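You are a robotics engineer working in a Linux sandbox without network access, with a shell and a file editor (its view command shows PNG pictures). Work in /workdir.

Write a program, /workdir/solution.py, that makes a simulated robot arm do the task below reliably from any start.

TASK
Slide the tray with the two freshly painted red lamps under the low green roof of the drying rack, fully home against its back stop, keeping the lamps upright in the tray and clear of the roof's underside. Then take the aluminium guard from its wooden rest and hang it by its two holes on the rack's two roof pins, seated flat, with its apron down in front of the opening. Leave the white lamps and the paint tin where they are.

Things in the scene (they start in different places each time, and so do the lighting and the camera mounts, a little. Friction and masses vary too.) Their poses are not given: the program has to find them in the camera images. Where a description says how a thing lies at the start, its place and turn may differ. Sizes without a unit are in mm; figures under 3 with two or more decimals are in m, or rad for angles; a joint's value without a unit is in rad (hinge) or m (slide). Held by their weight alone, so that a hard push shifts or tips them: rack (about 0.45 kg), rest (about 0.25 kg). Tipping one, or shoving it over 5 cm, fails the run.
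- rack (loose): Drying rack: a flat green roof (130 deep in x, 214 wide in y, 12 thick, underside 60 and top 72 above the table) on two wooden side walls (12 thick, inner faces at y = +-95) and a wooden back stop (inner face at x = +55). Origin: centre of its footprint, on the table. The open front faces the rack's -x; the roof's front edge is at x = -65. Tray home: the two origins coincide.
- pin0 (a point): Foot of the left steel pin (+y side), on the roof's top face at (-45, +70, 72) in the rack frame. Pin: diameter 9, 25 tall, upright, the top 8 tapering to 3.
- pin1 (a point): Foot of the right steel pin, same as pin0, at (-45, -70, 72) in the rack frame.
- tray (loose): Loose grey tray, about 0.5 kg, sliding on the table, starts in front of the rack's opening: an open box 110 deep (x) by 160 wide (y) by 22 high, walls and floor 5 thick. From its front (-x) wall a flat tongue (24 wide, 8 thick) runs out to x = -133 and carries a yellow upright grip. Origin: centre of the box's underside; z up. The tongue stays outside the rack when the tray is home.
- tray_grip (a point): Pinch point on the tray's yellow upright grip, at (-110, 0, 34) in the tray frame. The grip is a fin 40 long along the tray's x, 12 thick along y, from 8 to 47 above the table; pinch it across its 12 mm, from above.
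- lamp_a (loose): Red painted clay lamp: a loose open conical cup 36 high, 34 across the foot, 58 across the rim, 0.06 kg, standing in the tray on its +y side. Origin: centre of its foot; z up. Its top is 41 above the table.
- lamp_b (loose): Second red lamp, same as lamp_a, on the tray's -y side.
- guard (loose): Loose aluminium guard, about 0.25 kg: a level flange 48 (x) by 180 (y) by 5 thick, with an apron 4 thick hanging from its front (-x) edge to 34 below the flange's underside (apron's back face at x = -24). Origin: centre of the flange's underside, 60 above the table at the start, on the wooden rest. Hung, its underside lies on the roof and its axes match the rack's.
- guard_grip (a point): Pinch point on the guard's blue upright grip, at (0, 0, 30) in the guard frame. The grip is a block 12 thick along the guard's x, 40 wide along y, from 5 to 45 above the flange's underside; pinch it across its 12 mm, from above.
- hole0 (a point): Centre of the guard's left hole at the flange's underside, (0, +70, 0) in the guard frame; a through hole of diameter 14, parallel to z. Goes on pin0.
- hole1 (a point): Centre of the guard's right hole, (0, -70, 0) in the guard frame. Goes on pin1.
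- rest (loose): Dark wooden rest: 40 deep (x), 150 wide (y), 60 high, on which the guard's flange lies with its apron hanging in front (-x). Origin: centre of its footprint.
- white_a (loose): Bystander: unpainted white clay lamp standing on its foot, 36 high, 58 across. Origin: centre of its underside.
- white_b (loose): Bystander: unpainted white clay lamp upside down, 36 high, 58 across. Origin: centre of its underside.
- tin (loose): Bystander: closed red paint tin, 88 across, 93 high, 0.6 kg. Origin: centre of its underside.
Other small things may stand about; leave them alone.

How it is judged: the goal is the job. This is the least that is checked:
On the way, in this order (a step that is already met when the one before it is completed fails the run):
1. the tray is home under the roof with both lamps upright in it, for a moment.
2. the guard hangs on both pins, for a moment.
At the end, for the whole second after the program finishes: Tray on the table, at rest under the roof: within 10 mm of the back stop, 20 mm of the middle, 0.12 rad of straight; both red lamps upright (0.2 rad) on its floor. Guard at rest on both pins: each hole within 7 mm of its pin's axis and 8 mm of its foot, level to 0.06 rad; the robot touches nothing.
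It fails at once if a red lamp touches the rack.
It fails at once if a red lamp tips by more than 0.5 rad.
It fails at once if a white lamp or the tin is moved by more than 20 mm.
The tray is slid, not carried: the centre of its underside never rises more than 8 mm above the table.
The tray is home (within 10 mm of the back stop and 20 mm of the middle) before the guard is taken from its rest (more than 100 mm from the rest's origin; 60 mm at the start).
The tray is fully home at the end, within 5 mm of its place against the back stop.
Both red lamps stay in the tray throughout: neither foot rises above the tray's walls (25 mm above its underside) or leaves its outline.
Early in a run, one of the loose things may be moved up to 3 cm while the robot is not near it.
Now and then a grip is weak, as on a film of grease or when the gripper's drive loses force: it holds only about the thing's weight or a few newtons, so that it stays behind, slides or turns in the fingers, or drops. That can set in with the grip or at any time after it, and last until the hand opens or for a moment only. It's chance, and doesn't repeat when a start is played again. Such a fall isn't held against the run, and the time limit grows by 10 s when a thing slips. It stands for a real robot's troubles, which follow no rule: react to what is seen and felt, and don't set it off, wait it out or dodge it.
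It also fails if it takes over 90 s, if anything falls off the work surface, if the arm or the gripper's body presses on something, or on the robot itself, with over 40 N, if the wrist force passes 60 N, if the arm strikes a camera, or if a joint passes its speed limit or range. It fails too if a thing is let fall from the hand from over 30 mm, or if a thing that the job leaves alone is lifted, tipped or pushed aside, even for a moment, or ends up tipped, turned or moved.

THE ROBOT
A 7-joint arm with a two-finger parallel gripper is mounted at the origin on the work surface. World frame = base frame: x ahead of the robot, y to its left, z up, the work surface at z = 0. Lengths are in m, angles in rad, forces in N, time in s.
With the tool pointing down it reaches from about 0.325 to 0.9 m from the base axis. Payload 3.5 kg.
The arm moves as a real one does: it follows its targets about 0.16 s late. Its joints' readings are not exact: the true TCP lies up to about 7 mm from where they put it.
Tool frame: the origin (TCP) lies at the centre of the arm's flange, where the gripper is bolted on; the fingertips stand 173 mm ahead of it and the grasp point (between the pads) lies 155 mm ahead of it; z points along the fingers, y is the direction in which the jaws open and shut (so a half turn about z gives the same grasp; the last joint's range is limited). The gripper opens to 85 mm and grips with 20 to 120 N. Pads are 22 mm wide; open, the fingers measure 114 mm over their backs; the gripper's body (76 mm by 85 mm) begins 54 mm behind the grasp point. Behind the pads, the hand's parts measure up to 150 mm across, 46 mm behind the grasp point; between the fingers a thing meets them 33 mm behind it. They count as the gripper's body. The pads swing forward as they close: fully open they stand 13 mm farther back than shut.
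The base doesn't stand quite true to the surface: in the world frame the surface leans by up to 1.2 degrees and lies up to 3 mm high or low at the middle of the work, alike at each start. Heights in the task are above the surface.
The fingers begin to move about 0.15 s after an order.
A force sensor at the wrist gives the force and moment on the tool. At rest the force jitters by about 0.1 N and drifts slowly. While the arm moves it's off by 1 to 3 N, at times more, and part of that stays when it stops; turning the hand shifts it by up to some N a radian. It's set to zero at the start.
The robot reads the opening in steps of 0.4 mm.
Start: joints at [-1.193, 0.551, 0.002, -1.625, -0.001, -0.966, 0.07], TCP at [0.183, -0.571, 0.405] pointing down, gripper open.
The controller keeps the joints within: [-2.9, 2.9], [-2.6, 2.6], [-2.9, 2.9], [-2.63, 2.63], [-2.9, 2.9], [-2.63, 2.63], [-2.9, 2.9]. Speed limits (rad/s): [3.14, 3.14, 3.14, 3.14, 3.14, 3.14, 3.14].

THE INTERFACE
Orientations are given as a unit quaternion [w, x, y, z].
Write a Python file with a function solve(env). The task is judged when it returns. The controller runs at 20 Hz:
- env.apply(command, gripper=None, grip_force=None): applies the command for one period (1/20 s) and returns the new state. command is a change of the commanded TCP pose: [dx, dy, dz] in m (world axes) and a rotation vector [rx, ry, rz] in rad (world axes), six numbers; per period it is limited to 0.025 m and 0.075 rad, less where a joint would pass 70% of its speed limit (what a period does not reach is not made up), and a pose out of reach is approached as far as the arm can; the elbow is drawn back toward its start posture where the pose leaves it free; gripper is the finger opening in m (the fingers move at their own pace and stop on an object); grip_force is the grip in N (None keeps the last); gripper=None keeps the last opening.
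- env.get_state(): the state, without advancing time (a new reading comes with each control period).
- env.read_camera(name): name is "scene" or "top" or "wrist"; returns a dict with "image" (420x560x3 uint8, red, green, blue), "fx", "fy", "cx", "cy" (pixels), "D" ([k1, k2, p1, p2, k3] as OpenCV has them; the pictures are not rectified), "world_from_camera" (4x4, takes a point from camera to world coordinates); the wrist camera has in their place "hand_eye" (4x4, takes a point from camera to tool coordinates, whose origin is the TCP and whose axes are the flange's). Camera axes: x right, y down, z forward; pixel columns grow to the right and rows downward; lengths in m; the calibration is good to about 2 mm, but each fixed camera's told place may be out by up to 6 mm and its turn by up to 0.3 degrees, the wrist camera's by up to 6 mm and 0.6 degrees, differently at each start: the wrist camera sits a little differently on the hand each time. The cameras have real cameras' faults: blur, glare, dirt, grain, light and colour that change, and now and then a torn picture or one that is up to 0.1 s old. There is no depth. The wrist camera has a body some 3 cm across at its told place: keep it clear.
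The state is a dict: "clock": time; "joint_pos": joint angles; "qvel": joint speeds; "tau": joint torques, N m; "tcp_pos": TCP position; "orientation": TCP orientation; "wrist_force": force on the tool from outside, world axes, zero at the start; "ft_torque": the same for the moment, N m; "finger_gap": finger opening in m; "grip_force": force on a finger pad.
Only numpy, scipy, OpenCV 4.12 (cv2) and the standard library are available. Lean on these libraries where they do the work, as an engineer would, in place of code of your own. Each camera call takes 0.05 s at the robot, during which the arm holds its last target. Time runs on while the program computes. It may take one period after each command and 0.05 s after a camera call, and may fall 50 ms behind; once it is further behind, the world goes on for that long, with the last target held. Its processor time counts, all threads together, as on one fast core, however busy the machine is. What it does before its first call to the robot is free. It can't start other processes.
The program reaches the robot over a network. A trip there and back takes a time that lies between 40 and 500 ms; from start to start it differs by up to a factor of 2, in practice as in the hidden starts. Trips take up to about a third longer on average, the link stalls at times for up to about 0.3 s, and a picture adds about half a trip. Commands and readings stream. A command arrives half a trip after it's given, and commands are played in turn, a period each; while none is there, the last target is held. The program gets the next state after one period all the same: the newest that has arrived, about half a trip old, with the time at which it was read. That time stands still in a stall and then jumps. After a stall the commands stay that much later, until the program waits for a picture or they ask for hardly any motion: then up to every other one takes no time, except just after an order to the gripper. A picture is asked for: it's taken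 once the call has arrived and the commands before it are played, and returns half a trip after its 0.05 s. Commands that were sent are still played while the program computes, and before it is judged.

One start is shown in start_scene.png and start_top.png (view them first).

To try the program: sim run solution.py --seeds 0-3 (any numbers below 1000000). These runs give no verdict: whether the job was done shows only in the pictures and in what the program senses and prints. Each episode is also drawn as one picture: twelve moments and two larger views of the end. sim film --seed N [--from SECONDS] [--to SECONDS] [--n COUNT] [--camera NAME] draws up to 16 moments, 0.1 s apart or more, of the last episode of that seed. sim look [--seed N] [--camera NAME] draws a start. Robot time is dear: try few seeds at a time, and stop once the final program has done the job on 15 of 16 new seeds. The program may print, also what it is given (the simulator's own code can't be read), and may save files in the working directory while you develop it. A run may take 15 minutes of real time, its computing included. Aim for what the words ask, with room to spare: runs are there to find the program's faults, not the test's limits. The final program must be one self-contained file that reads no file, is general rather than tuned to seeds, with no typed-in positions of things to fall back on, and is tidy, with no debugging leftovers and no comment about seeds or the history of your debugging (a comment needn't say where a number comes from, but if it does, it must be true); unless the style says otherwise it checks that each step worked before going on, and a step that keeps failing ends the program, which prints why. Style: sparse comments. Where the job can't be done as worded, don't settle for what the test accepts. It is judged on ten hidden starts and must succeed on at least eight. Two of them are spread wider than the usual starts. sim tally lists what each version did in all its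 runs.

View /workdir/start_scene.png

View /workdir/start_top.png

```bash
cd /workdir; ls -la; sim --help; sim run --help; sim look --help; sim film --help; nproc; python3 -c "import cv2,scipy,numpy;print(cv2.__version__,scipy.__version__,numpy.__version__)"
```

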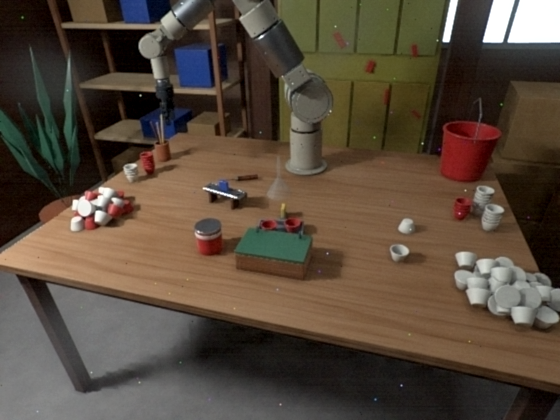

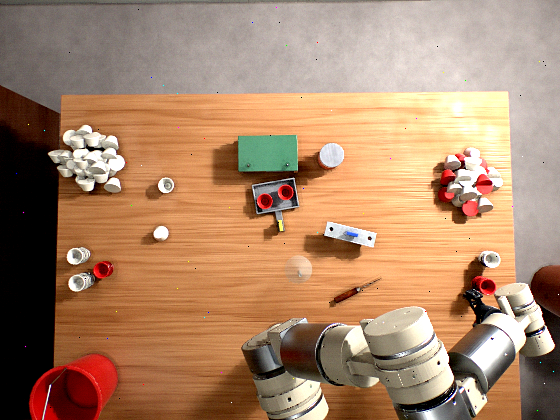

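```text
total 688
drwxr-xr-x  3 agent agent   4096 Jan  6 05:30 .
drwxr-xr-x 23 root  root    4096 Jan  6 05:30 ..
drwxr-xr-x  2 agent agent   4096 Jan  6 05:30 pics
-rw-r--r--  1 agent agent 305492 Jan  1  1970 start_scene.png
-rw-r--r--  1 agent agent 384718 Jan  1  1970 start_top.png
usage: sim [-h] {run,look,film,tally} ...

positional arguments:
  {run,look,film,tally}

options:
  -h, --help            show this help message and exit
usage: sim run [-h] [--seeds SEEDS] [--film] program

positional arguments:
  program

options:
  -h, --help     show this help message and exit
  --seeds SEEDS
  --film
usage: sim look [-h] [--seed SEED] [--camera CAMERA]

options:
  -h, --help       show this help message and exit
  --seed SEED
  --camera CAMERA
usage: sim film [-h] [--seed SEED] [--from START] [--to STOP] [--n N]
                [--camera CAMERA]

options:
  -h, --help       show this help message and exit
  --seed SEED
  --from START
  --to STOP
  --n N
  --camera CAMERA
4
4.12.0 1.16.1 2.3.5
```

```bash
cd /workdir; for s in 1 2 3 4 5 6; do sim look --seed $s --camera top; done; sim look --seed 1 --camera wrist; ls pics
cat > probe.py <<'E'
import numpy as np, cv2, pickle, time
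def solve(env):
    s=env.get_state(); print(s)
    out={}
    for n in ("top","scene","wrist"):
        c=env.read_camera(n); out[n]=c
        print(n,{k:v for k,v in c.items() if k!='image'}, env.get_state()['clock'])
    for i in range(10):
        print(env.apply([0,0,0,0,0,0])['clock'],end=' ')
    print([a for a in dir(env)])
    pickle.dump(out,open('probe_%d.pkl'%(time.time()*1000%1e8),'wb'))
E
sim run probe.py --seeds 0; ls . pics
```

```text
picture: /workdir/pics/look_1.png
picture: /workdir/pics/look_2.png
picture: /workdir/pics/look_3.png
picture: /workdir/pics/look_4.png
picture: /workdir/pics/look_5.png
picture: /workdir/pics/look_6.png
picture: /workdir/pics/look_7.png
look_1.png
look_2.png
look_3.png
look_4.png
look_5.png
look_6.png
look_7.png
seed 0: ran (2.9 s)
  peaks (forces smoothed over 0.04 s; joint_speed as a share of its limit): {'wrist_N': 0.17, 'joint_speed': 0.0}
  printed:
    {'clock': 0.0, 'joint_pos': array([-1.19309768e+00,  5.51420364e-01,  3.32786745e-03, -1.62996008e+00,
            8.08594075e-05, -9.65539628e-01,  7.03035397e-02]), 'qvel': array([-0.00490997, -0.00105016, -0.00367326,  0.00025528,  0.00122905,
            0.00305174,  0.00021693]), 'tau': array([-6.24223816e-01, -7.02865309e+01, -5.94107785e+00,  1.68837863e+01,
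           -1.21817697e+00, -1.20988906e-01,  4.41879879e-03]), 'tcp_pos': array([ 0.18308925, -0.56929389,  0.40276659]), 'orientation': array([-0.00218124,  0.80794754, -0.58924771, -0.0017748 ]), 'wrist_force': array([0., 0., 0.]), 'ft_torque': array([-0.00153233, -0.00099117, -0.00230487]), 'grip_force': 0.0, 'finger_gap': 0.08530499999999999}
    top {'fx': 428.39124999999996, 'fy': 428.39124999999996, 'cx': 276.79625000000004, 'cy': 189.97875, 'D': array([0., 0., 0., 0., 0.]), 'world_from_camera': array([[-0.00740649, -0.99711623,  0.07552721,  0.46026183],
           [-0.99994524,  0.00682673, -0.00793142,  0.02484111],
           [ 0.00739294, -0.07558182, -0.9971122 ,  1.57720033],
           [ 0.        ,  0.        ,  0.        ,  1.        ]])} 0.2417
    scene {'fx': 372.89000000000004, 'fy': 372.89000000000004, 'cx': 279.5, 'cy': 209.5, 'D': array([-0.05,  0.06,  0.  ,  0.  ,  0.  ]), 'world_from_camera': array([[-0.31386356,  0.52908748, -0.78838829,  1.56037981],
           [ 0.94946625,  0.17326178, -0.26171396,  0.36106597],
           [-0.00187202, -0.83069055, -0.55673127,  0.7797666 ],
           [ 0.        ,  0.        ,  0.        ,  1.        ]])} 0.5667
    wrist {'fx': 268.68333333333334, 'fy': 283.03333333333336, 'cx': 279.5, 'cy': 209.5, 'D': array([0.0112, 0.0008, 0.    , 0.    , 0.    ]), 'hand_eye': array([[-9.90230755e-04, -9.65185845e-01, -2.61563195e-01,
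             6.62320980e-02],
           [ 9.99999372e-01, -1.09303318e-03,  2.47550190e-04,
             1.53254819e-02],
           [-5.24829190e-04, -2.61562786e-01,  9.65186321e-01,
             3.07701899e-02],
           [ 0.00000000e+00,  0.00000000e+00,  0.00000000e+00,
             1.00000000e+00]])} 0.8917
    0.9417 0.9833 1.0333 1.0917 1.1417 1.175 1.2333 1.275 1.3417 1.3833 ['MotionError', '__class__', '__delattr__', '__dict__', '__dir__', '__doc__', '__eq__', '__format__', '__ge__', '__getattribute__', '__getstate__', '__gt__', '__hash__', '__init__', '__init_subclass__', '__le__', '__lt__', '__module__', '__ne__', '__new__', '__reduce__', '__reduce_ex__', '__repr__', '__setattr__', '__sizeof__', '__str__', '__subclasshook__', '__weakref__', 'apply', 'get_state', 'read_camera']
seed 0 drawn, picture: /workdir/pics/film_1_0.png
1 run
.:
pics
probe.py
probe_13469512.pkl
start_scene.png
start_top.png

pics:
film_1_0.png
look_1.png
look_2.png
look_3.png
look_4.png
look_5.png
look_6.png
look_7.png
```

```bash
cd /workdir; python3 -c "
import cv2,numpy as np
I=[cv2.imread(f'pics/look_{i}.png') for i in range(1,8)]
print([i.shape for i in I])
cv2.imwrite('m.png',np.vstack([np.hstack(I[:3]),np.hstack(I[3:6])]))"
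```

View /workdir/m.png

View /workdir/pics/look_7.png

View /workdir/pics/film_1_0.png

```text
[(420, 560, 3), (420, 560, 3), (420, 560, 3), (420, 560, 3), (420, 560, 3), (420, 560, 3), (420, 560, 3)]
```

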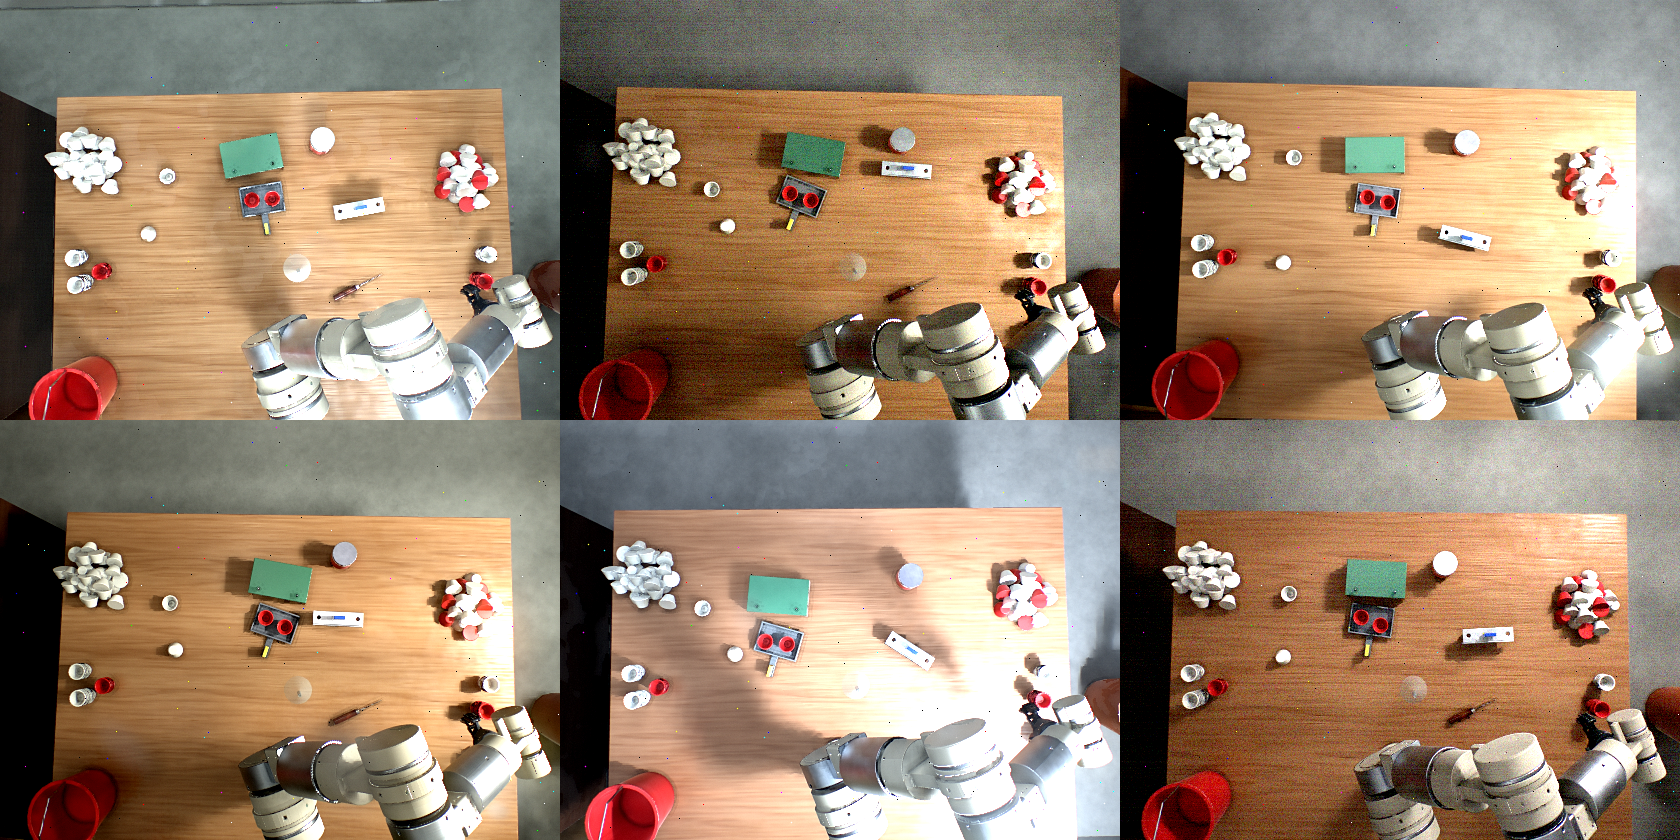

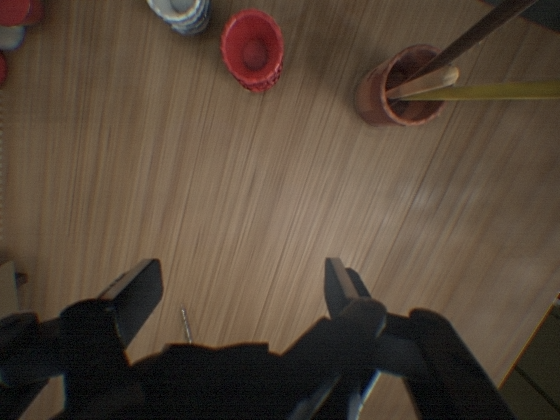

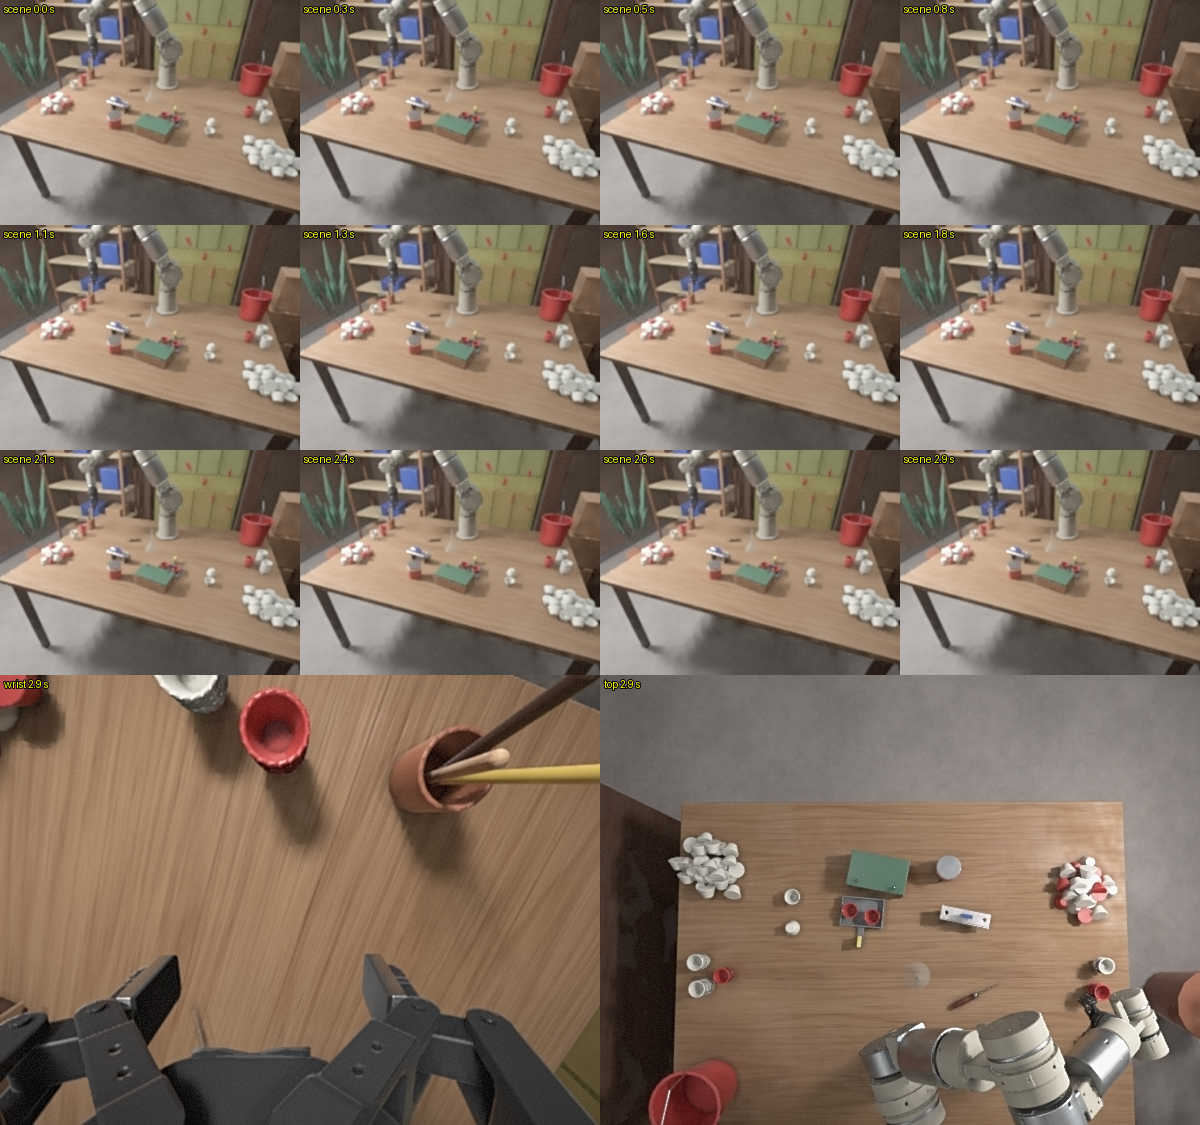

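```bash
cd /workdir; mkdir -p data; cat > probe.py <<'E'
import numpy as np, cv2, pickle, time
from scipy.spatial.transform import Rotation as Rot
def down(yaw): return Rot.from_euler('z',yaw)*Rot.from_euler('x',np.pi)
def solve(env):
    s=env.get_state(); log=[]; shots=[]
    q=lambda s:Rot.from_quat(s['orientation'],scalar_first=True)
    C=dict(p=s['tcp_pos'].copy(),R=q(s))
    def step(d,g=None):
        s=env.apply(d,g); log.append((np.array(d),s)); return s
    def move(p,R,g=None,v=0.3,w=1.0):
        d=np.array(p)-C['p']; r=(R*C['R'].inv()).as_rotvec()
        n=int(max(np.linalg.norm(d)/v,np.linalg.norm(r)/w,0.3)*1.57*20)+1
        u=np.diff(0.5-0.5*np.cos(np.linspace(0,np.pi,n+1)))
        for k in u: step(np.r_[d*k,r*k],g)
        for i in range(12): s=step(np.zeros(6),g)
        C['p']=np.array(p);C['R']=R
        print('err',np.round((s['tcp_pos']-p)*1e3,2),np.round((q(s)*R.inv()).as_rotvec()*1e3,1),np.round(s['wrist_force'],1),np.round(s['joint_pos'],2),s['finger_gap'],s['clock'])
    def shot(n):
        c=env.read_camera(n); c['state']=env.get_state(); c['name']=n; shots.append(c); return c
    c=shot('top'); shot('scene'); shot('wrist')
    im=cv2.GaussianBlur(c['image'],(0,0),1.2).astype(float)
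    def loc(score,z):
        score=cv2.GaussianBlur(score,(0,0),2); score[280:]=0; score[:100]=0
        v,u=np.unravel_index(score.argmax(),score.shape)
        m=(score>0.5*score.max()).astype(np.uint8); n,l,st,ce=cv2.connectedComponentsWithStats(m); u,v=ce[l[v,u]]
        T=c['world_from_camera']; d=T[:3,:3]@[(u-c['cx'])/c['fx'],(v-c['cy'])/c['fy'],1]
        return T[:3,3]+d*(z-T[2,3])/d[2]
    rack=loc(im[...,1]-np.maximum(im[...,0],im[...,2]),.072); guard=loc(im[...,2]-np.maximum(im[...,0],im[...,1]),.1)
    print(rack,guard)
    for p,yaw,g in [((guard[0],guard[1]-.02,.40),np.pi/2,.085),((guard[0],guard[1],.33),np.pi/2,.04),((guard[0]-.06,guard[1],.36),0,.04),((rack[0]-.2,rack[1],.40),0,.085),((rack[0]-.25,rack[1],.30),0,.04),((rack[0]-.12,rack[1],.31),0,.012),((rack[0]-.05,rack[1]-.05,.34),np.pi/2,.012)]:
        move(p,down(yaw),g); shot('wrist')
    shot('top');shot('scene')
    pickle.dump((shots,log),open('data/p_%d_%d.pkl'%(rack[0]*1e3,guard[0]*1e3),'wb'))
E
sim run probe.py --seeds 5-6; ls data
```

```text
seed 5: ran (21.92 s)
  peaks (forces smoothed over 0.04 s; joint_speed as a share of its limit): {'wrist_N': 1.49, 'joint_speed': 0.29}
  printed:
    [0.61864886 0.22538499 0.072     ] [ 0.41779582 -0.23768043  0.1       ]
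    err [-0.18 -2.19  1.93] [ 5.6 -1.4 -0.8] [ 0.8 -3.8 -0. ] [-0.65  0.34  0.23 -1.99 -0.09 -0.83 -1.94] 0.084942 5.625
    err [-0.15 -2.28  2.61] [ 4.9 -2.5 -1. ] [ 0.8 -3.8 -0.2] [-0.51  0.46  0.1  -2.05 -0.06 -0.64 -1.94] 0.03993 6.9833
    err [-0.21 -2.12  2.01] [-1.2 -5.4 -1. ] [-0.8 -2.1 -0.3] [-0.26  0.47 -0.32 -2.01  0.23 -0.69 -0.72] 0.03993 10.2833
    err [-0.03 -1.97  1.9 ] [-1.6 -5.5 -0.6] [-1.  -1.8 -0.1] [ 0.71  0.41 -0.18 -1.91  0.09 -0.82  0.49] 0.084942 13.6083
    err [ 0.25 -2.13  2.32] [-1.  -6.4 -0.8] [-1.1 -1.7  0.4] [ 0.75  0.52 -0.15 -2.11  0.14 -0.51  0.5 ] 0.03993 15.025
    err [-0.91 -1.82  1.65] [-1.7 -4.6  0.4] [-1.1 -2.  -0.2] [ 0.56  0.62 -0.09 -1.83  0.07 -0.69  0.43] 0.011979 16.55
    err [-0.22 -2.12  1.93] [ 5.4 -1.4 -0.5] [ 0.9 -3.8  0.2] [ 0.22  0.57  0.21 -1.77 -0.15 -0.81 -1.07] 0.011979 19.9333
seed 6: ran (23.3 s)
  peaks (forces smoothed over 0.04 s; joint_speed as a share of its limit): {'wrist_N': 2.46, 'joint_speed': 0.29}
  printed:
    [0.68823784 0.08574201 0.072     ] [ 0.49362271 -0.31724511  0.1       ]
    err [-0.31 -2.24  1.95] [ 5.4 -1.4 -1.7] [-2.9 -4.5 -0. ] [-0.76  0.49  0.33 -1.74 -0.18 -0.95 -1.93] 0.084942 5.8667
    err [-0.19 -2.31  2.87] [ 4.7 -2.4 -1. ] [-2.6 -4.6  0.2] [-0.62  0.58  0.17 -1.79 -0.13 -0.79 -1.96] 0.03993 7.5167
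    err [-0.17 -2.08  2.02] [-1.2 -5.4 -0.9] [-3.3 -0.8  0.1] [-0.4   0.58 -0.23 -1.76  0.18 -0.81 -0.72] 0.03993 10.9333
    err [-0.29 -2.51  1.71] [-1.9 -5.1 -1. ] [-3.3 -0.7 -0.3] [ 0.37  0.44 -0.16 -1.87  0.08 -0.84  0.17] 0.084942 14.0083
    err [ 0.41 -2.25  2.47] [-1.4 -6.7 -0.8] [-3.  -0.5  0.2] [ 0.38  0.53 -0.13 -2.08  0.13 -0.53  0.16] 0.03993 15.6583
    err [-0.91 -1.87  1.48] [-1.5 -4.2 -0.3] [-3.2 -0.3  0.1] [ 0.27  0.65 -0.07 -1.76  0.06 -0.73  0.17] 0.011979 17.275
    err [-0.21 -2.37  1.92] [ 5.5 -1.4 -1.4] [-2.8 -4.5  0.3] [-0.05  0.63  0.26 -1.66 -0.19 -0.88 -1.29] 0.011979 20.8333
seed 5 drawn, picture: /workdir/pics/film_3_5.png
seed 6 drawn, picture: /workdir/pics/film_3_6.png
2 run
p_618_417.pkl
p_688_493.pkl
```

```bash
cd /workdir; python3 -c "
import cv2,numpy as np,pickle,glob
for k,f in enumerate(sorted(glob.glob('data/p_*'))):
    sh,log=pickle.load(open(f,'rb'))
    I=[c['image'][...,::-1] for c in sh if c['name']=='wrist']+[sh[-2]['image'][...,::-1]]
    cv2.imwrite(f'm{k}.png',np.vstack([np.hstack(I[i:i+3]) for i in (0,3,6)]))
    print(sh[2]['hand_eye'].round(4), sh[0]['world_from_camera'].round(3))
"
```

View /workdir/m0.png

View /workdir/m1.png

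```text
[[-1.000e-03 -9.652e-01 -2.616e-01  6.620e-02]
 [ 1.000e+00 -1.100e-03  2.000e-04  1.530e-02]
 [-5.000e-04 -2.616e-01  9.652e-01  3.080e-02]
 [ 0.000e+00  0.000e+00  0.000e+00  1.000e+00]] [[-0.016 -0.997  0.072  0.453]
 [-1.     0.015 -0.02   0.047]
 [ 0.019 -0.072 -0.997  1.589]
 [ 0.     0.     0.     1.   ]]
[[-1.000e-03 -9.652e-01 -2.616e-01  6.620e-02]
 [ 1.000e+00 -1.100e-03  2.000e-04  1.530e-02]
 [-5.000e-04 -2.616e-01  9.652e-01  3.080e-02]
 [ 0.000e+00  0.000e+00  0.000e+00  1.000e+00]] [[ 0.013 -0.998  0.064  0.48 ]
 [-1.    -0.013 -0.009  0.021]
 [ 0.009 -0.063 -0.998  1.592]
 [ 0.     0.     0.     1.   ]]
```

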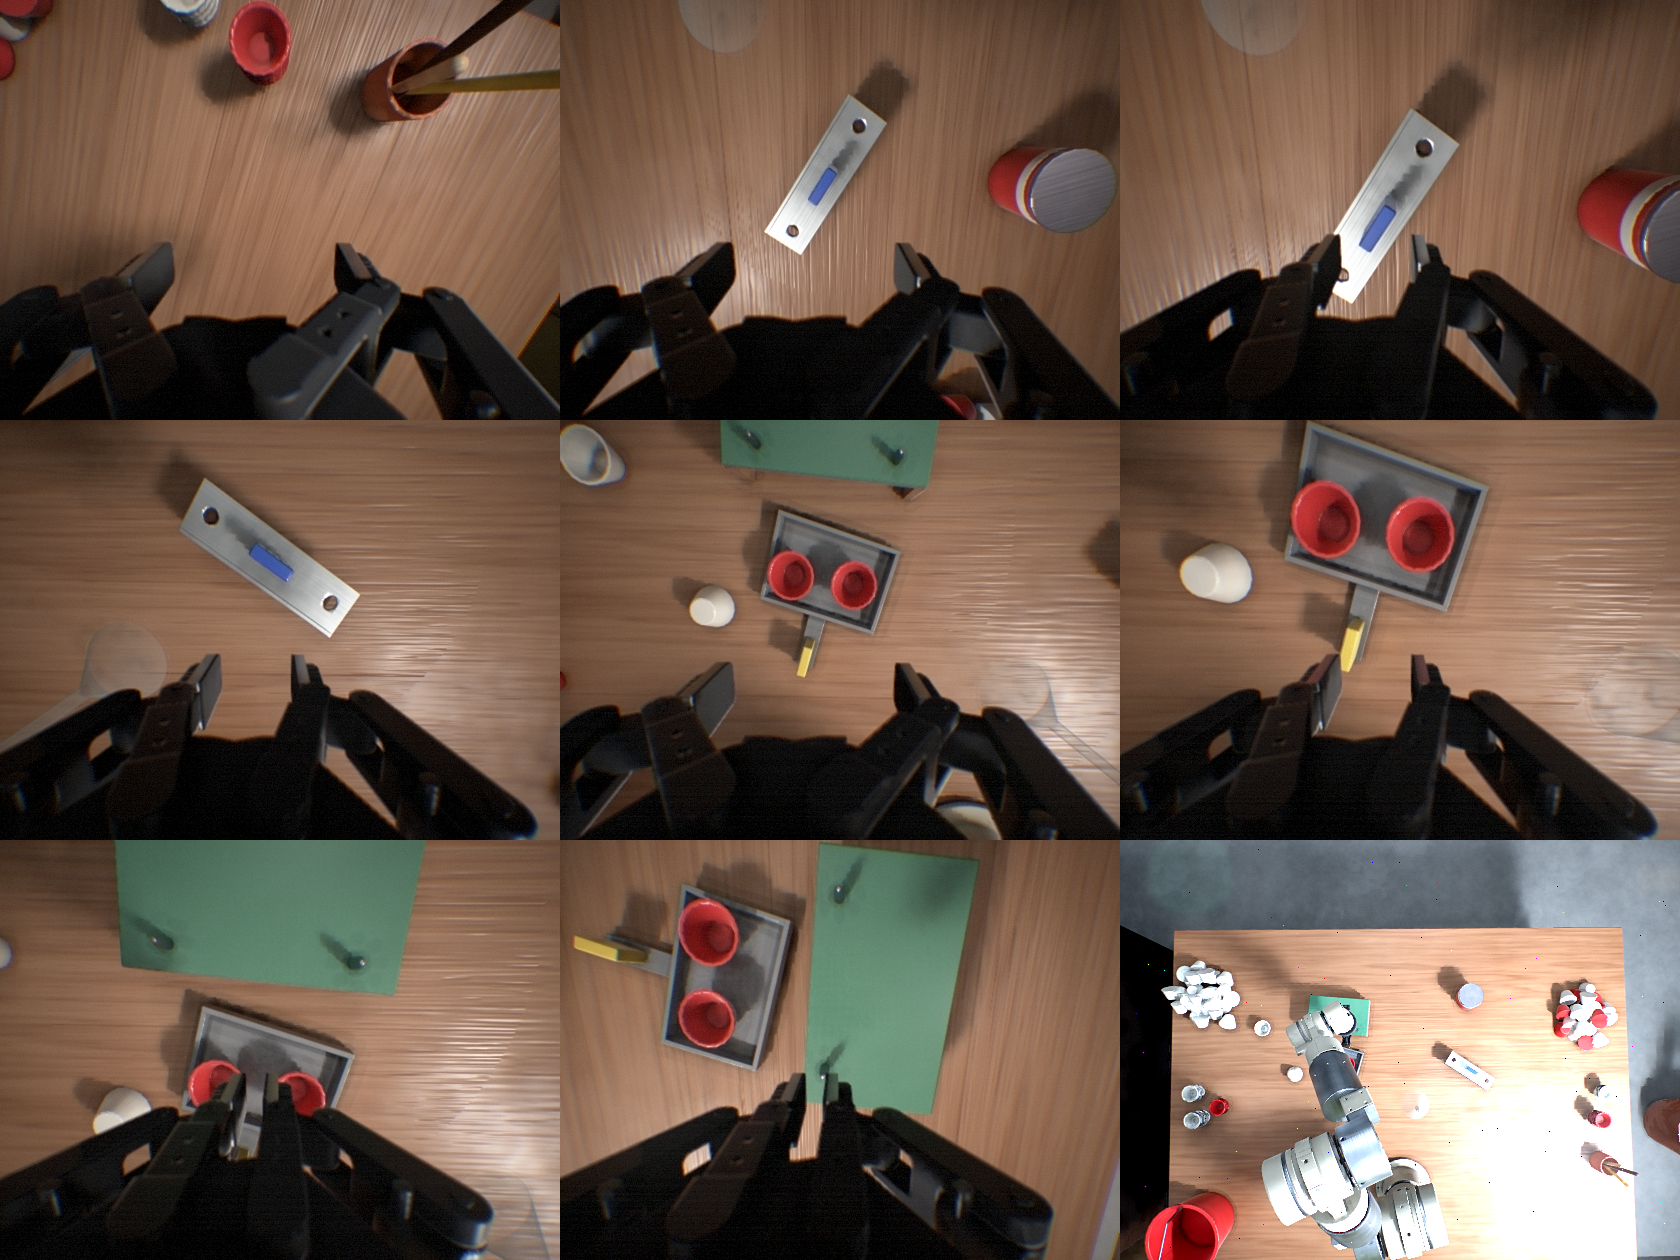

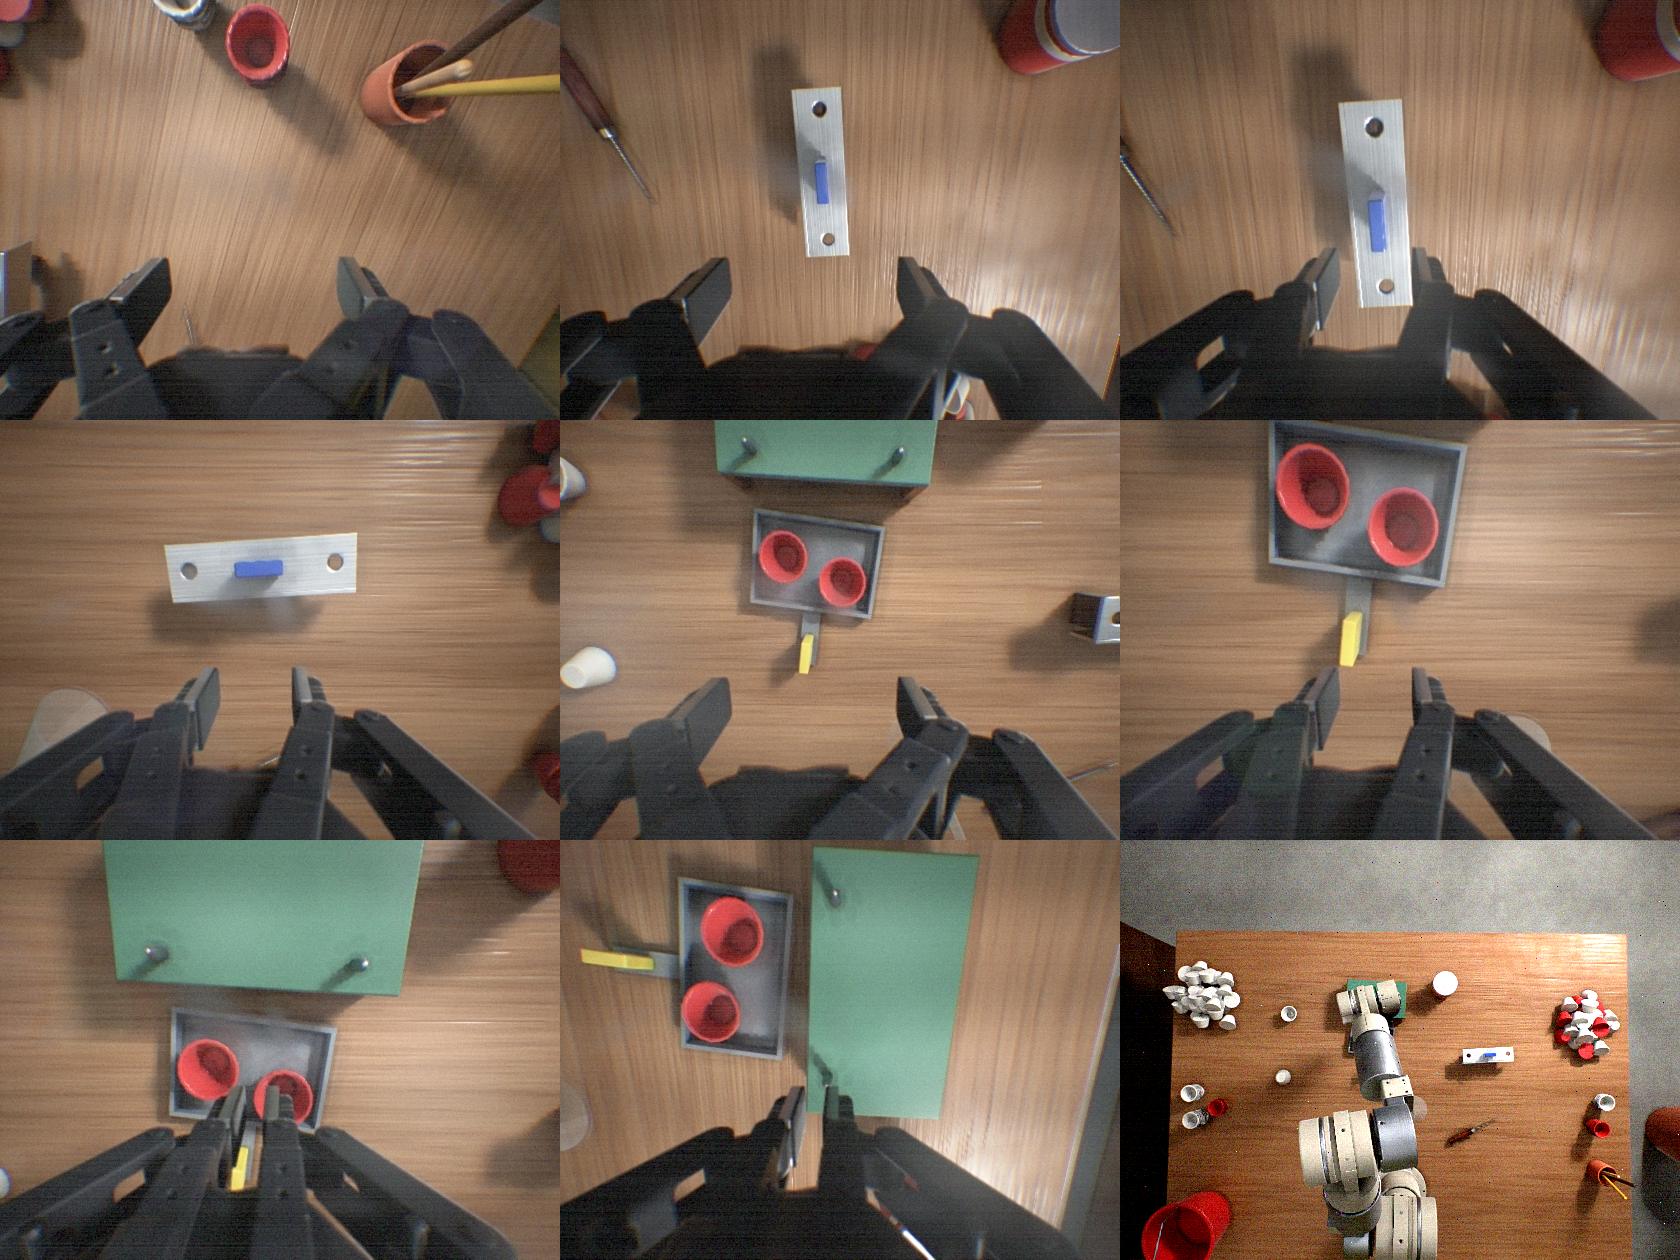

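```bash
cd /workdir; python3 -c "
import cv2,numpy as np,pickle,glob
rows=[]
for k,f in enumerate(sorted(glob.glob('data/p_*'))):
    sh,log=pickle.load(open(f,'rb'))
    I=[c['image'][...,::-1] for c in sh if c['name']=='wrist']
    z=lambda im,x,y,w,h,g=1:cv2.resize((255*(im[y:y+h,x:x+w]/255.)**g).astype(np.uint8),None,fx=4,fy=4,interpolation=cv2.INTER_CUBIC)
    rows.append(np.hstack([z(I[3],120,220,250,100,.6),z(I[5],140,0,220,100)]))
    rows.append(np.hstack([z(I[4],120,220,250,100,.6),z(I[2],170,80,220,100)]))
cv2.imwrite('m.png',np.vstack(rows))
"
```

View /workdir/m.png

```bash
cd /workdir; python3 -c "
import numpy as np,pickle,glob
np.set_printoptions(precision=2,suppress=True,linewidth=200)
sh,log=pickle.load(open('data/p_688_493.pkl','rb'))
p=sh[0]['state']['tcp_pos'].copy()
print([round(c['state']['clock'],2) for c in sh])
for d,s in log[85:145]:
    p+=d[:3]; print(round(s['clock'],2),p*1e3,(s['tcp_pos']-p)*1e3,s['wrist_force'],s['ft_torque'],round(s['finger_gap'],4),np.abs(s['qvel']).max().round(3))
"
```

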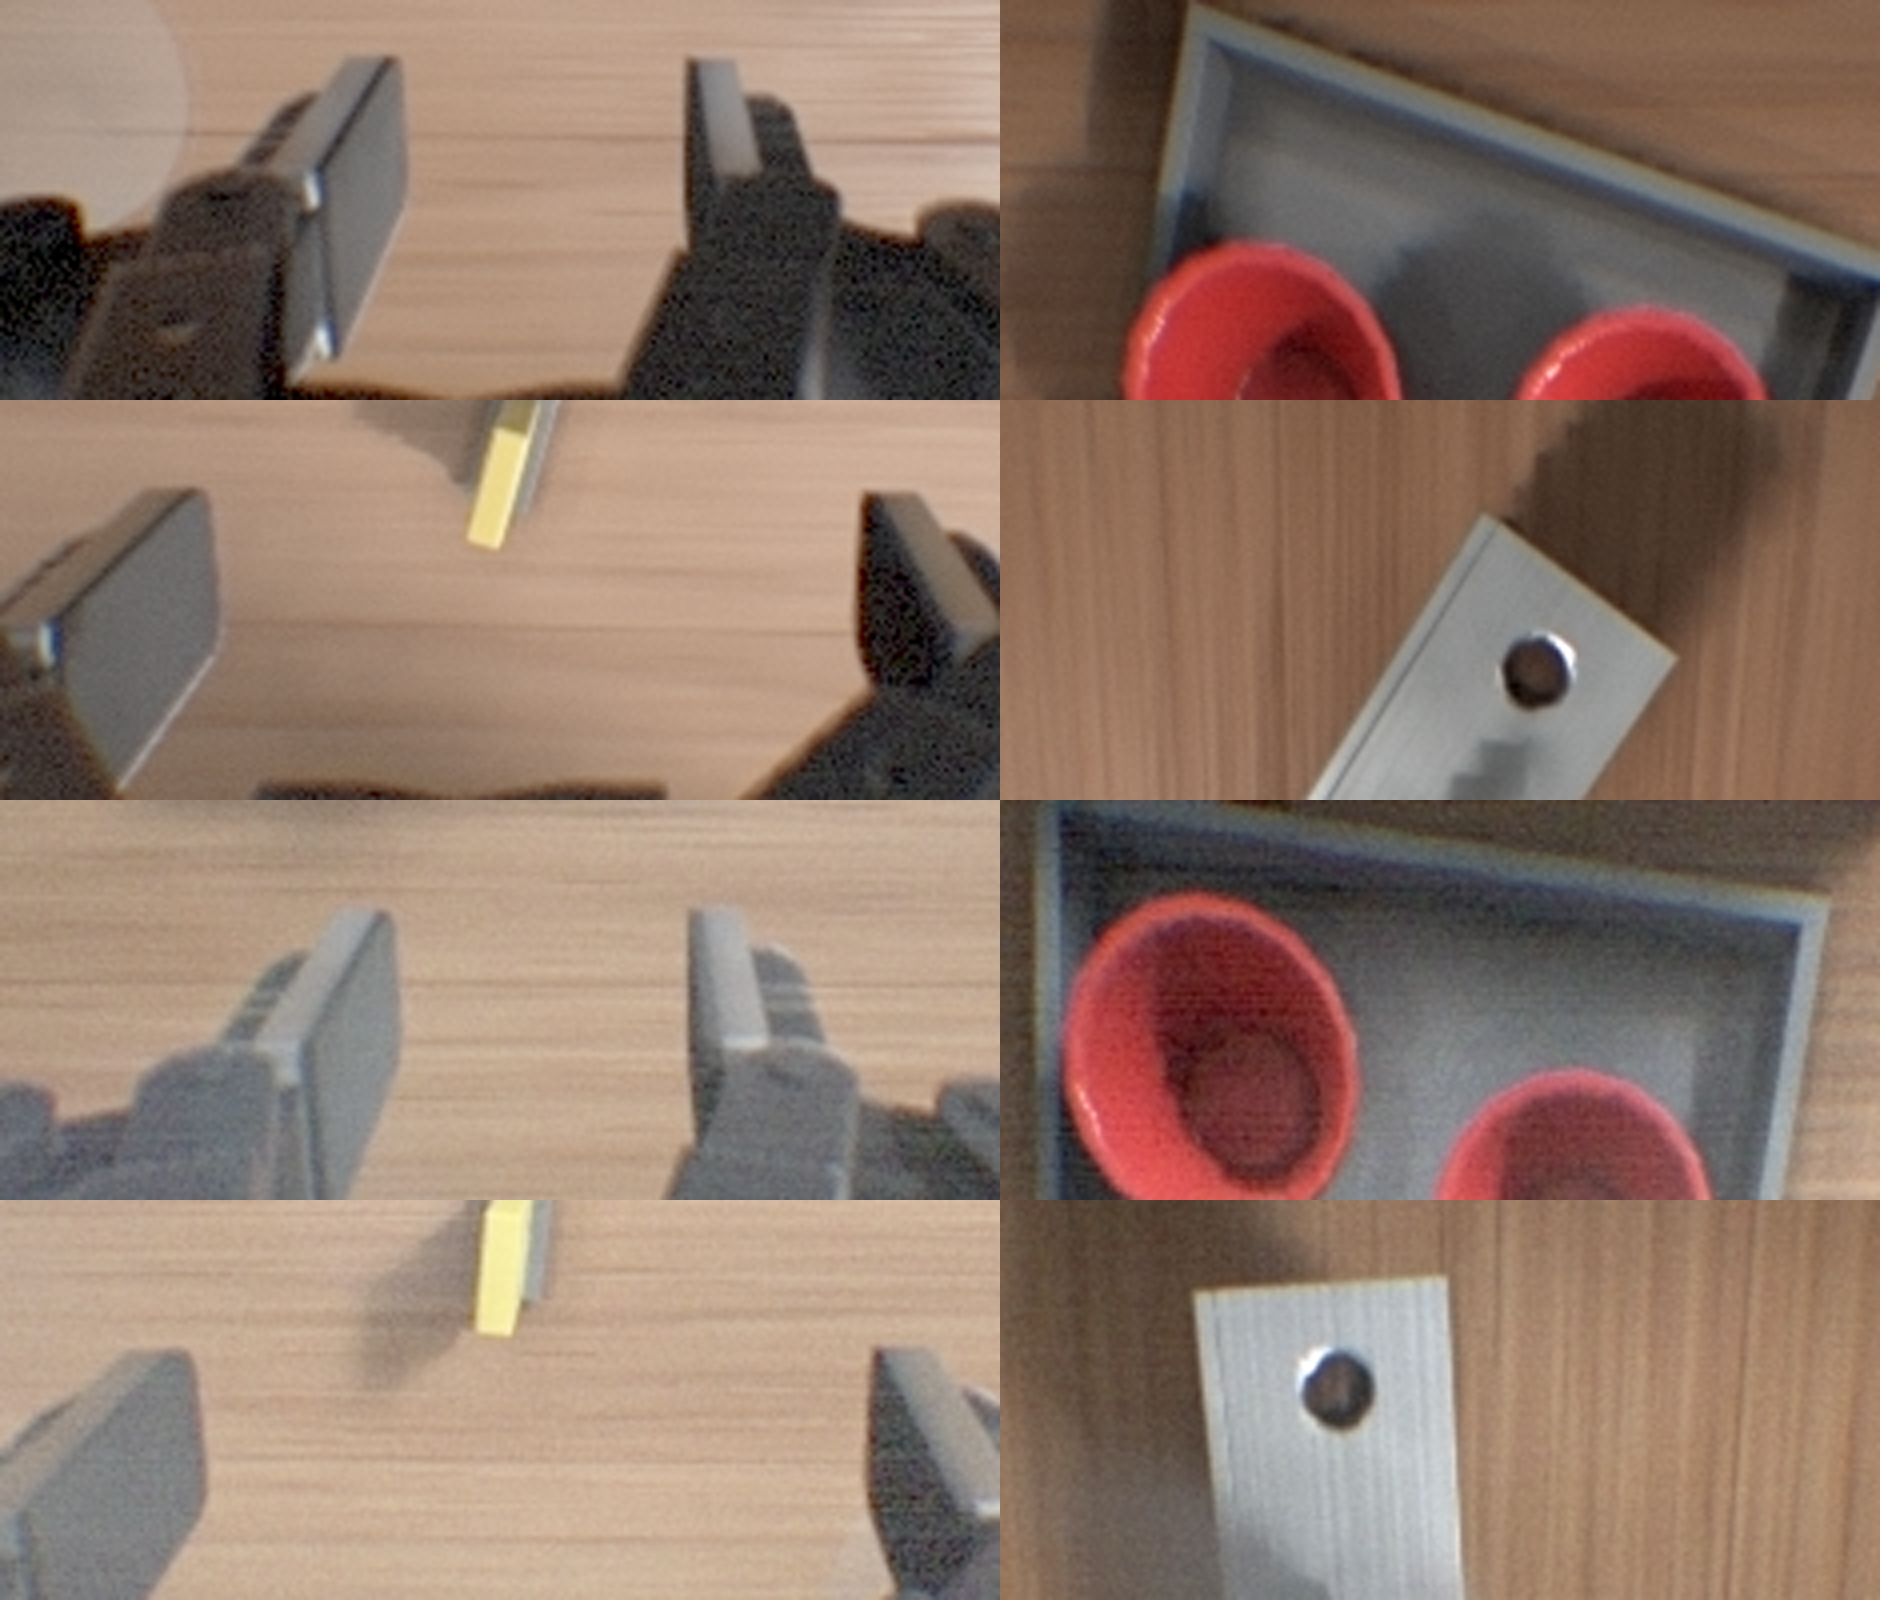

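```text
[0.22, 0.53, 0.82, 6.42, 7.83, 11.26, 14.45, 15.99, 17.73, 21.31, 21.62, 21.91]
5.12 [ 183.78 -568.79  402.77] [290.28 215.5    0.21] [-1.71 -5.1  -1.59] [-0.13  0.09 -0.19] 0.0849 0.379
5.17 [ 184.26 -568.43  402.76] [292.21 216.99   0.18] [-3.07 -4.12 -0.4 ] [-0.12  0.08 -0.19] 0.0849 0.359
5.21 [ 184.55 -568.21  402.76] [294.2  218.51   0.15] [-3.25 -4.28 -0.35] [-0.12  0.07 -0.19] 0.0849 0.344
5.26 [ 184.65 -568.14  402.76] [296.41 220.15   0.15] [-3.14 -3.83 -0.85] [-0.12  0.08 -0.19] 0.0849 0.326
5.33 [ 184.65 -568.14  402.76] [299.01 221.95   0.15] [-2.83 -4.48 -0.82] [-0.13  0.09 -0.2 ] 0.0849 0.296
5.38 [ 184.65 -568.14  402.76] [300.78 223.21   0.15] [-1.92 -4.32 -0.45] [-0.13  0.09 -0.2 ] 0.0849 0.276
5.42 [ 184.65 -568.14  402.76] [302.4  224.38   0.07] [-2.65 -4.65  0.13] [-0.13  0.08 -0.19] 0.0849 0.253
5.47 [ 184.65 -568.14  402.76] [303.83 225.35  -0.12] [-2.02 -4.82  0.52] [-0.14  0.08 -0.19] 0.0849 0.23
5.53 [ 184.65 -568.14  402.76] [305.05 226.17  -0.32] [-2.68 -4.2   0.84] [-0.13  0.08 -0.19] 0.0849 0.205
5.57 [ 184.65 -568.14  402.76] [305.94 226.77  -0.47] [-2.34 -5.19  0.37] [-0.14  0.08 -0.2 ] 0.0849 0.188
5.62 [ 184.65 -568.14  402.76] [306.85 227.4   -0.61] [-2.47 -4.    0.58] [-0.13  0.06 -0.19] 0.0849 0.165
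5.67 [ 184.65 -568.14  402.76] [307.57 227.9   -0.7 ] [-2.63 -4.51  0.52] [-0.13  0.07 -0.19] 0.0849 0.143
5.72 [ 184.65 -568.14  402.76] [308.17 228.32  -0.77] [-2.77 -4.07  0.3 ] [-0.13  0.08 -0.18] 0.0849 0.116
5.76 [ 184.65 -568.14  402.76] [308.39 228.48  -0.79] [-3.39 -4.16  0.23] [-0.14  0.07 -0.19] 0.0849 0.119
5.83 [ 184.65 -568.14  402.76] [308.62 228.63  -0.81] [-3.06 -4.53 -0.08] [-0.13  0.08 -0.2 ] 0.0849 0.123
5.87 [ 184.65 -568.14  402.76] [308.66 228.65  -0.81] [-2.87 -4.49 -0.04] [-0.14  0.08 -0.19] 0.0849 0.124
6.47 [ 184.65 -567.65  401.05] [308.91 228.32   0.85] [-2.87 -4.59 -0.1 ] [-0.13  0.08 -0.19] 0.0849 0.023
6.51 [ 184.65 -566.23  396.07] [308.9  226.92   5.81] [-2.87 -4.36 -0.01] [-0.13  0.08 -0.19] 0.0849 0.012
6.57 [ 184.65 -564.01  388.33] [308.88 224.72  13.57] [-3.01 -4.54 -0.01] [-0.13  0.08 -0.19] 0.0849 0.006
6.61 [ 184.65 -561.23  378.57] [308.86 221.9   23.36] [-2.85 -4.5  -0.08] [-0.13  0.09 -0.2 ] 0.0849 0.003
6.67 [ 184.65 -558.14  367.76] [308.81 218.75  34.19] [-2.8  -4.43 -0.09] [-0.13  0.08 -0.2 ] 0.0849 0.008
6.72 [ 184.65 -555.05  356.94] [308.68 215.63  44.89] [-3.04 -4.36  0.3 ] [-0.13  0.09 -0.19] 0.0849 0.05
6.77 [ 184.65 -552.26  347.19] [308.89 212.88  53.87] [-2.77 -4.41  0.14] [-0.14  0.11 -0.19] 0.0835 0.151
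6.81 [ 184.65 -550.05  339.44] [309.31 211.06  59.54] [-1.64 -5.03  2.73] [-0.17  0.05 -0.18] 0.0784 0.227
6.87 [ 184.65 -548.63  334.47] [309.4  211.49  58.11] [-2.08 -5.62  1.25] [-0.16  0.07 -0.19] 0.0704 0.333
6.91 [ 184.65 -548.14  332.76] [309.31 213.06  52.98] [-2.78 -6.05  0.38] [-0.15  0.08 -0.19] 0.0646 0.392
6.96 [ 184.65 -548.14  332.76] [309.22 215.9   43.32] [-2.88 -4.42  2.23] [-0.14  0.07 -0.2 ] 0.0574 0.445
7.01 [ 184.65 -548.14  332.76] [309.19 218.93  32.99] [-3.45 -3.96  0.41] [-0.14  0.07 -0.19] 0.0497 0.457
7.07 [ 184.65 -548.14  332.76] [309.13 222.45  21.11] [-3.2  -3.3   0.45] [-0.13  0.07 -0.19] 0.0414 0.411
7.12 [ 184.65 -548.14  332.76] [309.01 225.09  12.16] [-3.31 -3.42 -0.24] [-0.12  0.08 -0.19] 0.0399 0.334
7.15 [ 184.65 -548.14  332.76] [308.91 226.55   7.3 ] [-2.7  -4.59 -0.59] [-0.12  0.08 -0.2 ] 0.0399 0.265
7.22 [ 184.65 -548.14  332.76] [308.82 228.39   1.09] [-2.7  -4.13 -1.5 ] [-0.11  0.07 -0.19] 0.0399 0.138
7.26 [ 184.65 -548.14  332.76] [308.92 228.7   -0.34] [-2.95 -4.2  -1.01] [-0.12  0.07 -0.19] 0.0399 0.099
7.32 [ 184.65 -548.14  332.76] [309.04 228.64  -0.51] [-2.66 -4.21  0.43] [-0.15  0.04 -0.19] 0.0399 0.089
7.37 [ 184.65 -548.14  332.76] [308.76 228.72  -0.34] [-2.99 -4.33  0.42] [-0.13  0.09 -0.19] 0.0399 0.079
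7.41 [ 184.65 -548.14  332.76] [308.71 228.7   -0.13] [-2.67 -4.44  0.57] [-0.14  0.07 -0.19] 0.0399 0.077
7.47 [ 184.65 -548.14  332.76] [308.74 228.61   0.11] [-2.57 -4.75  0.29] [-0.14  0.08 -0.19] 0.0399 0.072
7.52 [ 184.65 -548.14  332.76] [308.79 228.58   0.11] [-2.6  -4.64  0.21] [-0.14  0.08 -0.2 ] 0.0399 0.069
7.88 [ 184.59 -548.14  332.79] [308.99 228.73  -0.78] [-2.67 -4.39  0.34] [-0.13  0.07 -0.19] 0.0399 0.017
7.93 [ 184.41 -548.14  332.88] [309.16 228.75  -0.9 ] [-2.67 -4.57  0.2 ] [-0.14  0.06 -0.18] 0.0399 0.008
7.98 [ 184.12 -548.14  333.02] [309.45 228.76  -1.05] [-2.77 -4.44  0.28] [-0.13  0.08 -0.18] 0.0399 0.006
8.03 [ 183.7  -548.14  333.23] [309.84 228.75  -1.24] [-2.74 -4.46  0.06] [-0.13  0.07 -0.18] 0.0399 0.003
8.08 [ 183.18 -548.14  333.49] [310.34 228.71  -1.49] [-2.74 -4.48  0.04] [-0.13  0.07 -0.19] 0.0399 0.011
8.12 [ 182.54 -548.14  333.81] [310.93 228.66  -1.79] [-2.77 -4.53  0.26] [-0.14  0.08 -0.19] 0.0399 0.029
8.18 [ 181.79 -548.14  334.19] [311.62 228.64  -2.14] [-2.71 -4.51  0.33] [-0.14  0.08 -0.19] 0.0399 0.051
8.23 [ 180.94 -548.14  334.61] [312.36 228.62  -2.51] [-2.48 -4.59 -0.01] [-0.14  0.07 -0.19] 0.0399 0.072
8.28 [ 179.98 -548.14  335.09] [313.11 228.61  -2.91] [-2.93 -4.46 -0.12] [-0.14  0.06 -0.19] 0.0399 0.092
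8.32 [ 178.92 -548.14  335.62] [313.89 228.64  -3.33] [-2.78 -4.5   0.44] [-0.13  0.07 -0.18] 0.0399 0.114
8.37 [ 177.76 -548.14  336.2 ] [314.69 228.68  -3.76] [-3.21 -4.75  0.32] [-0.13  0.08 -0.19] 0.0399 0.152
8.43 [ 176.52 -548.14  336.82] [315.23 228.72  -4.04] [-2.46 -3.86  0.05] [-0.13  0.07 -0.18] 0.0399 0.211
8.47 [ 175.18 -548.14  337.49] [316.13 228.74  -4.48] [-3.11 -4.2  -0.23] [-0.13  0.08 -0.19] 0.0399 0.238
8.53 [ 173.77 -548.14  338.2 ] [316.54 228.77  -4.68] [-3.2  -4.01  0.35] [-0.14  0.08 -0.18] 0.0399 0.303
8.57 [ 172.28 -548.14  338.94] [317.31 228.79  -5.05] [-3.06 -3.95  0.02] [-0.13  0.08 -0.19] 0.0399 0.336
8.63 [ 170.72 -548.14  339.72] [317.75 228.81  -5.25] [-3.19 -4.66 -0.03] [-0.12  0.09 -0.18] 0.0399 0.386
8.68 [ 169.1  -548.14  340.53] [318.32 228.83  -5.53] [-3.1  -4.3   0.78] [-0.12  0.08 -0.18] 0.0399 0.425
8.72 [ 167.42 -548.14  341.37] [319.05 228.84  -5.88] [-3.11 -4.3   0.54] [-0.13  0.08 -0.18] 0.0399 0.462
8.78 [ 165.69 -548.14  342.24] [319.54 228.86  -6.12] [-2.69 -4.25  1.06] [-0.12  0.08 -0.18] 0.0399 0.497
8.82 [ 163.92 -548.14  343.12] [320.   228.87  -6.34] [-3.07 -3.83 -0.04] [-0.12  0.09 -0.18] 0.0399 0.535
8.88 [ 162.11 -548.14  344.03] [320.41 228.89  -6.54] [-3.23 -4.    0.1 ] [-0.12  0.09 -0.19] 0.0399 0.569
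8.93 [ 160.27 -548.14  344.95] [320.53 228.91  -6.58] [-3.99 -3.63 -0.62] [-0.11  0.09 -0.17] 0.0399 0.606
```

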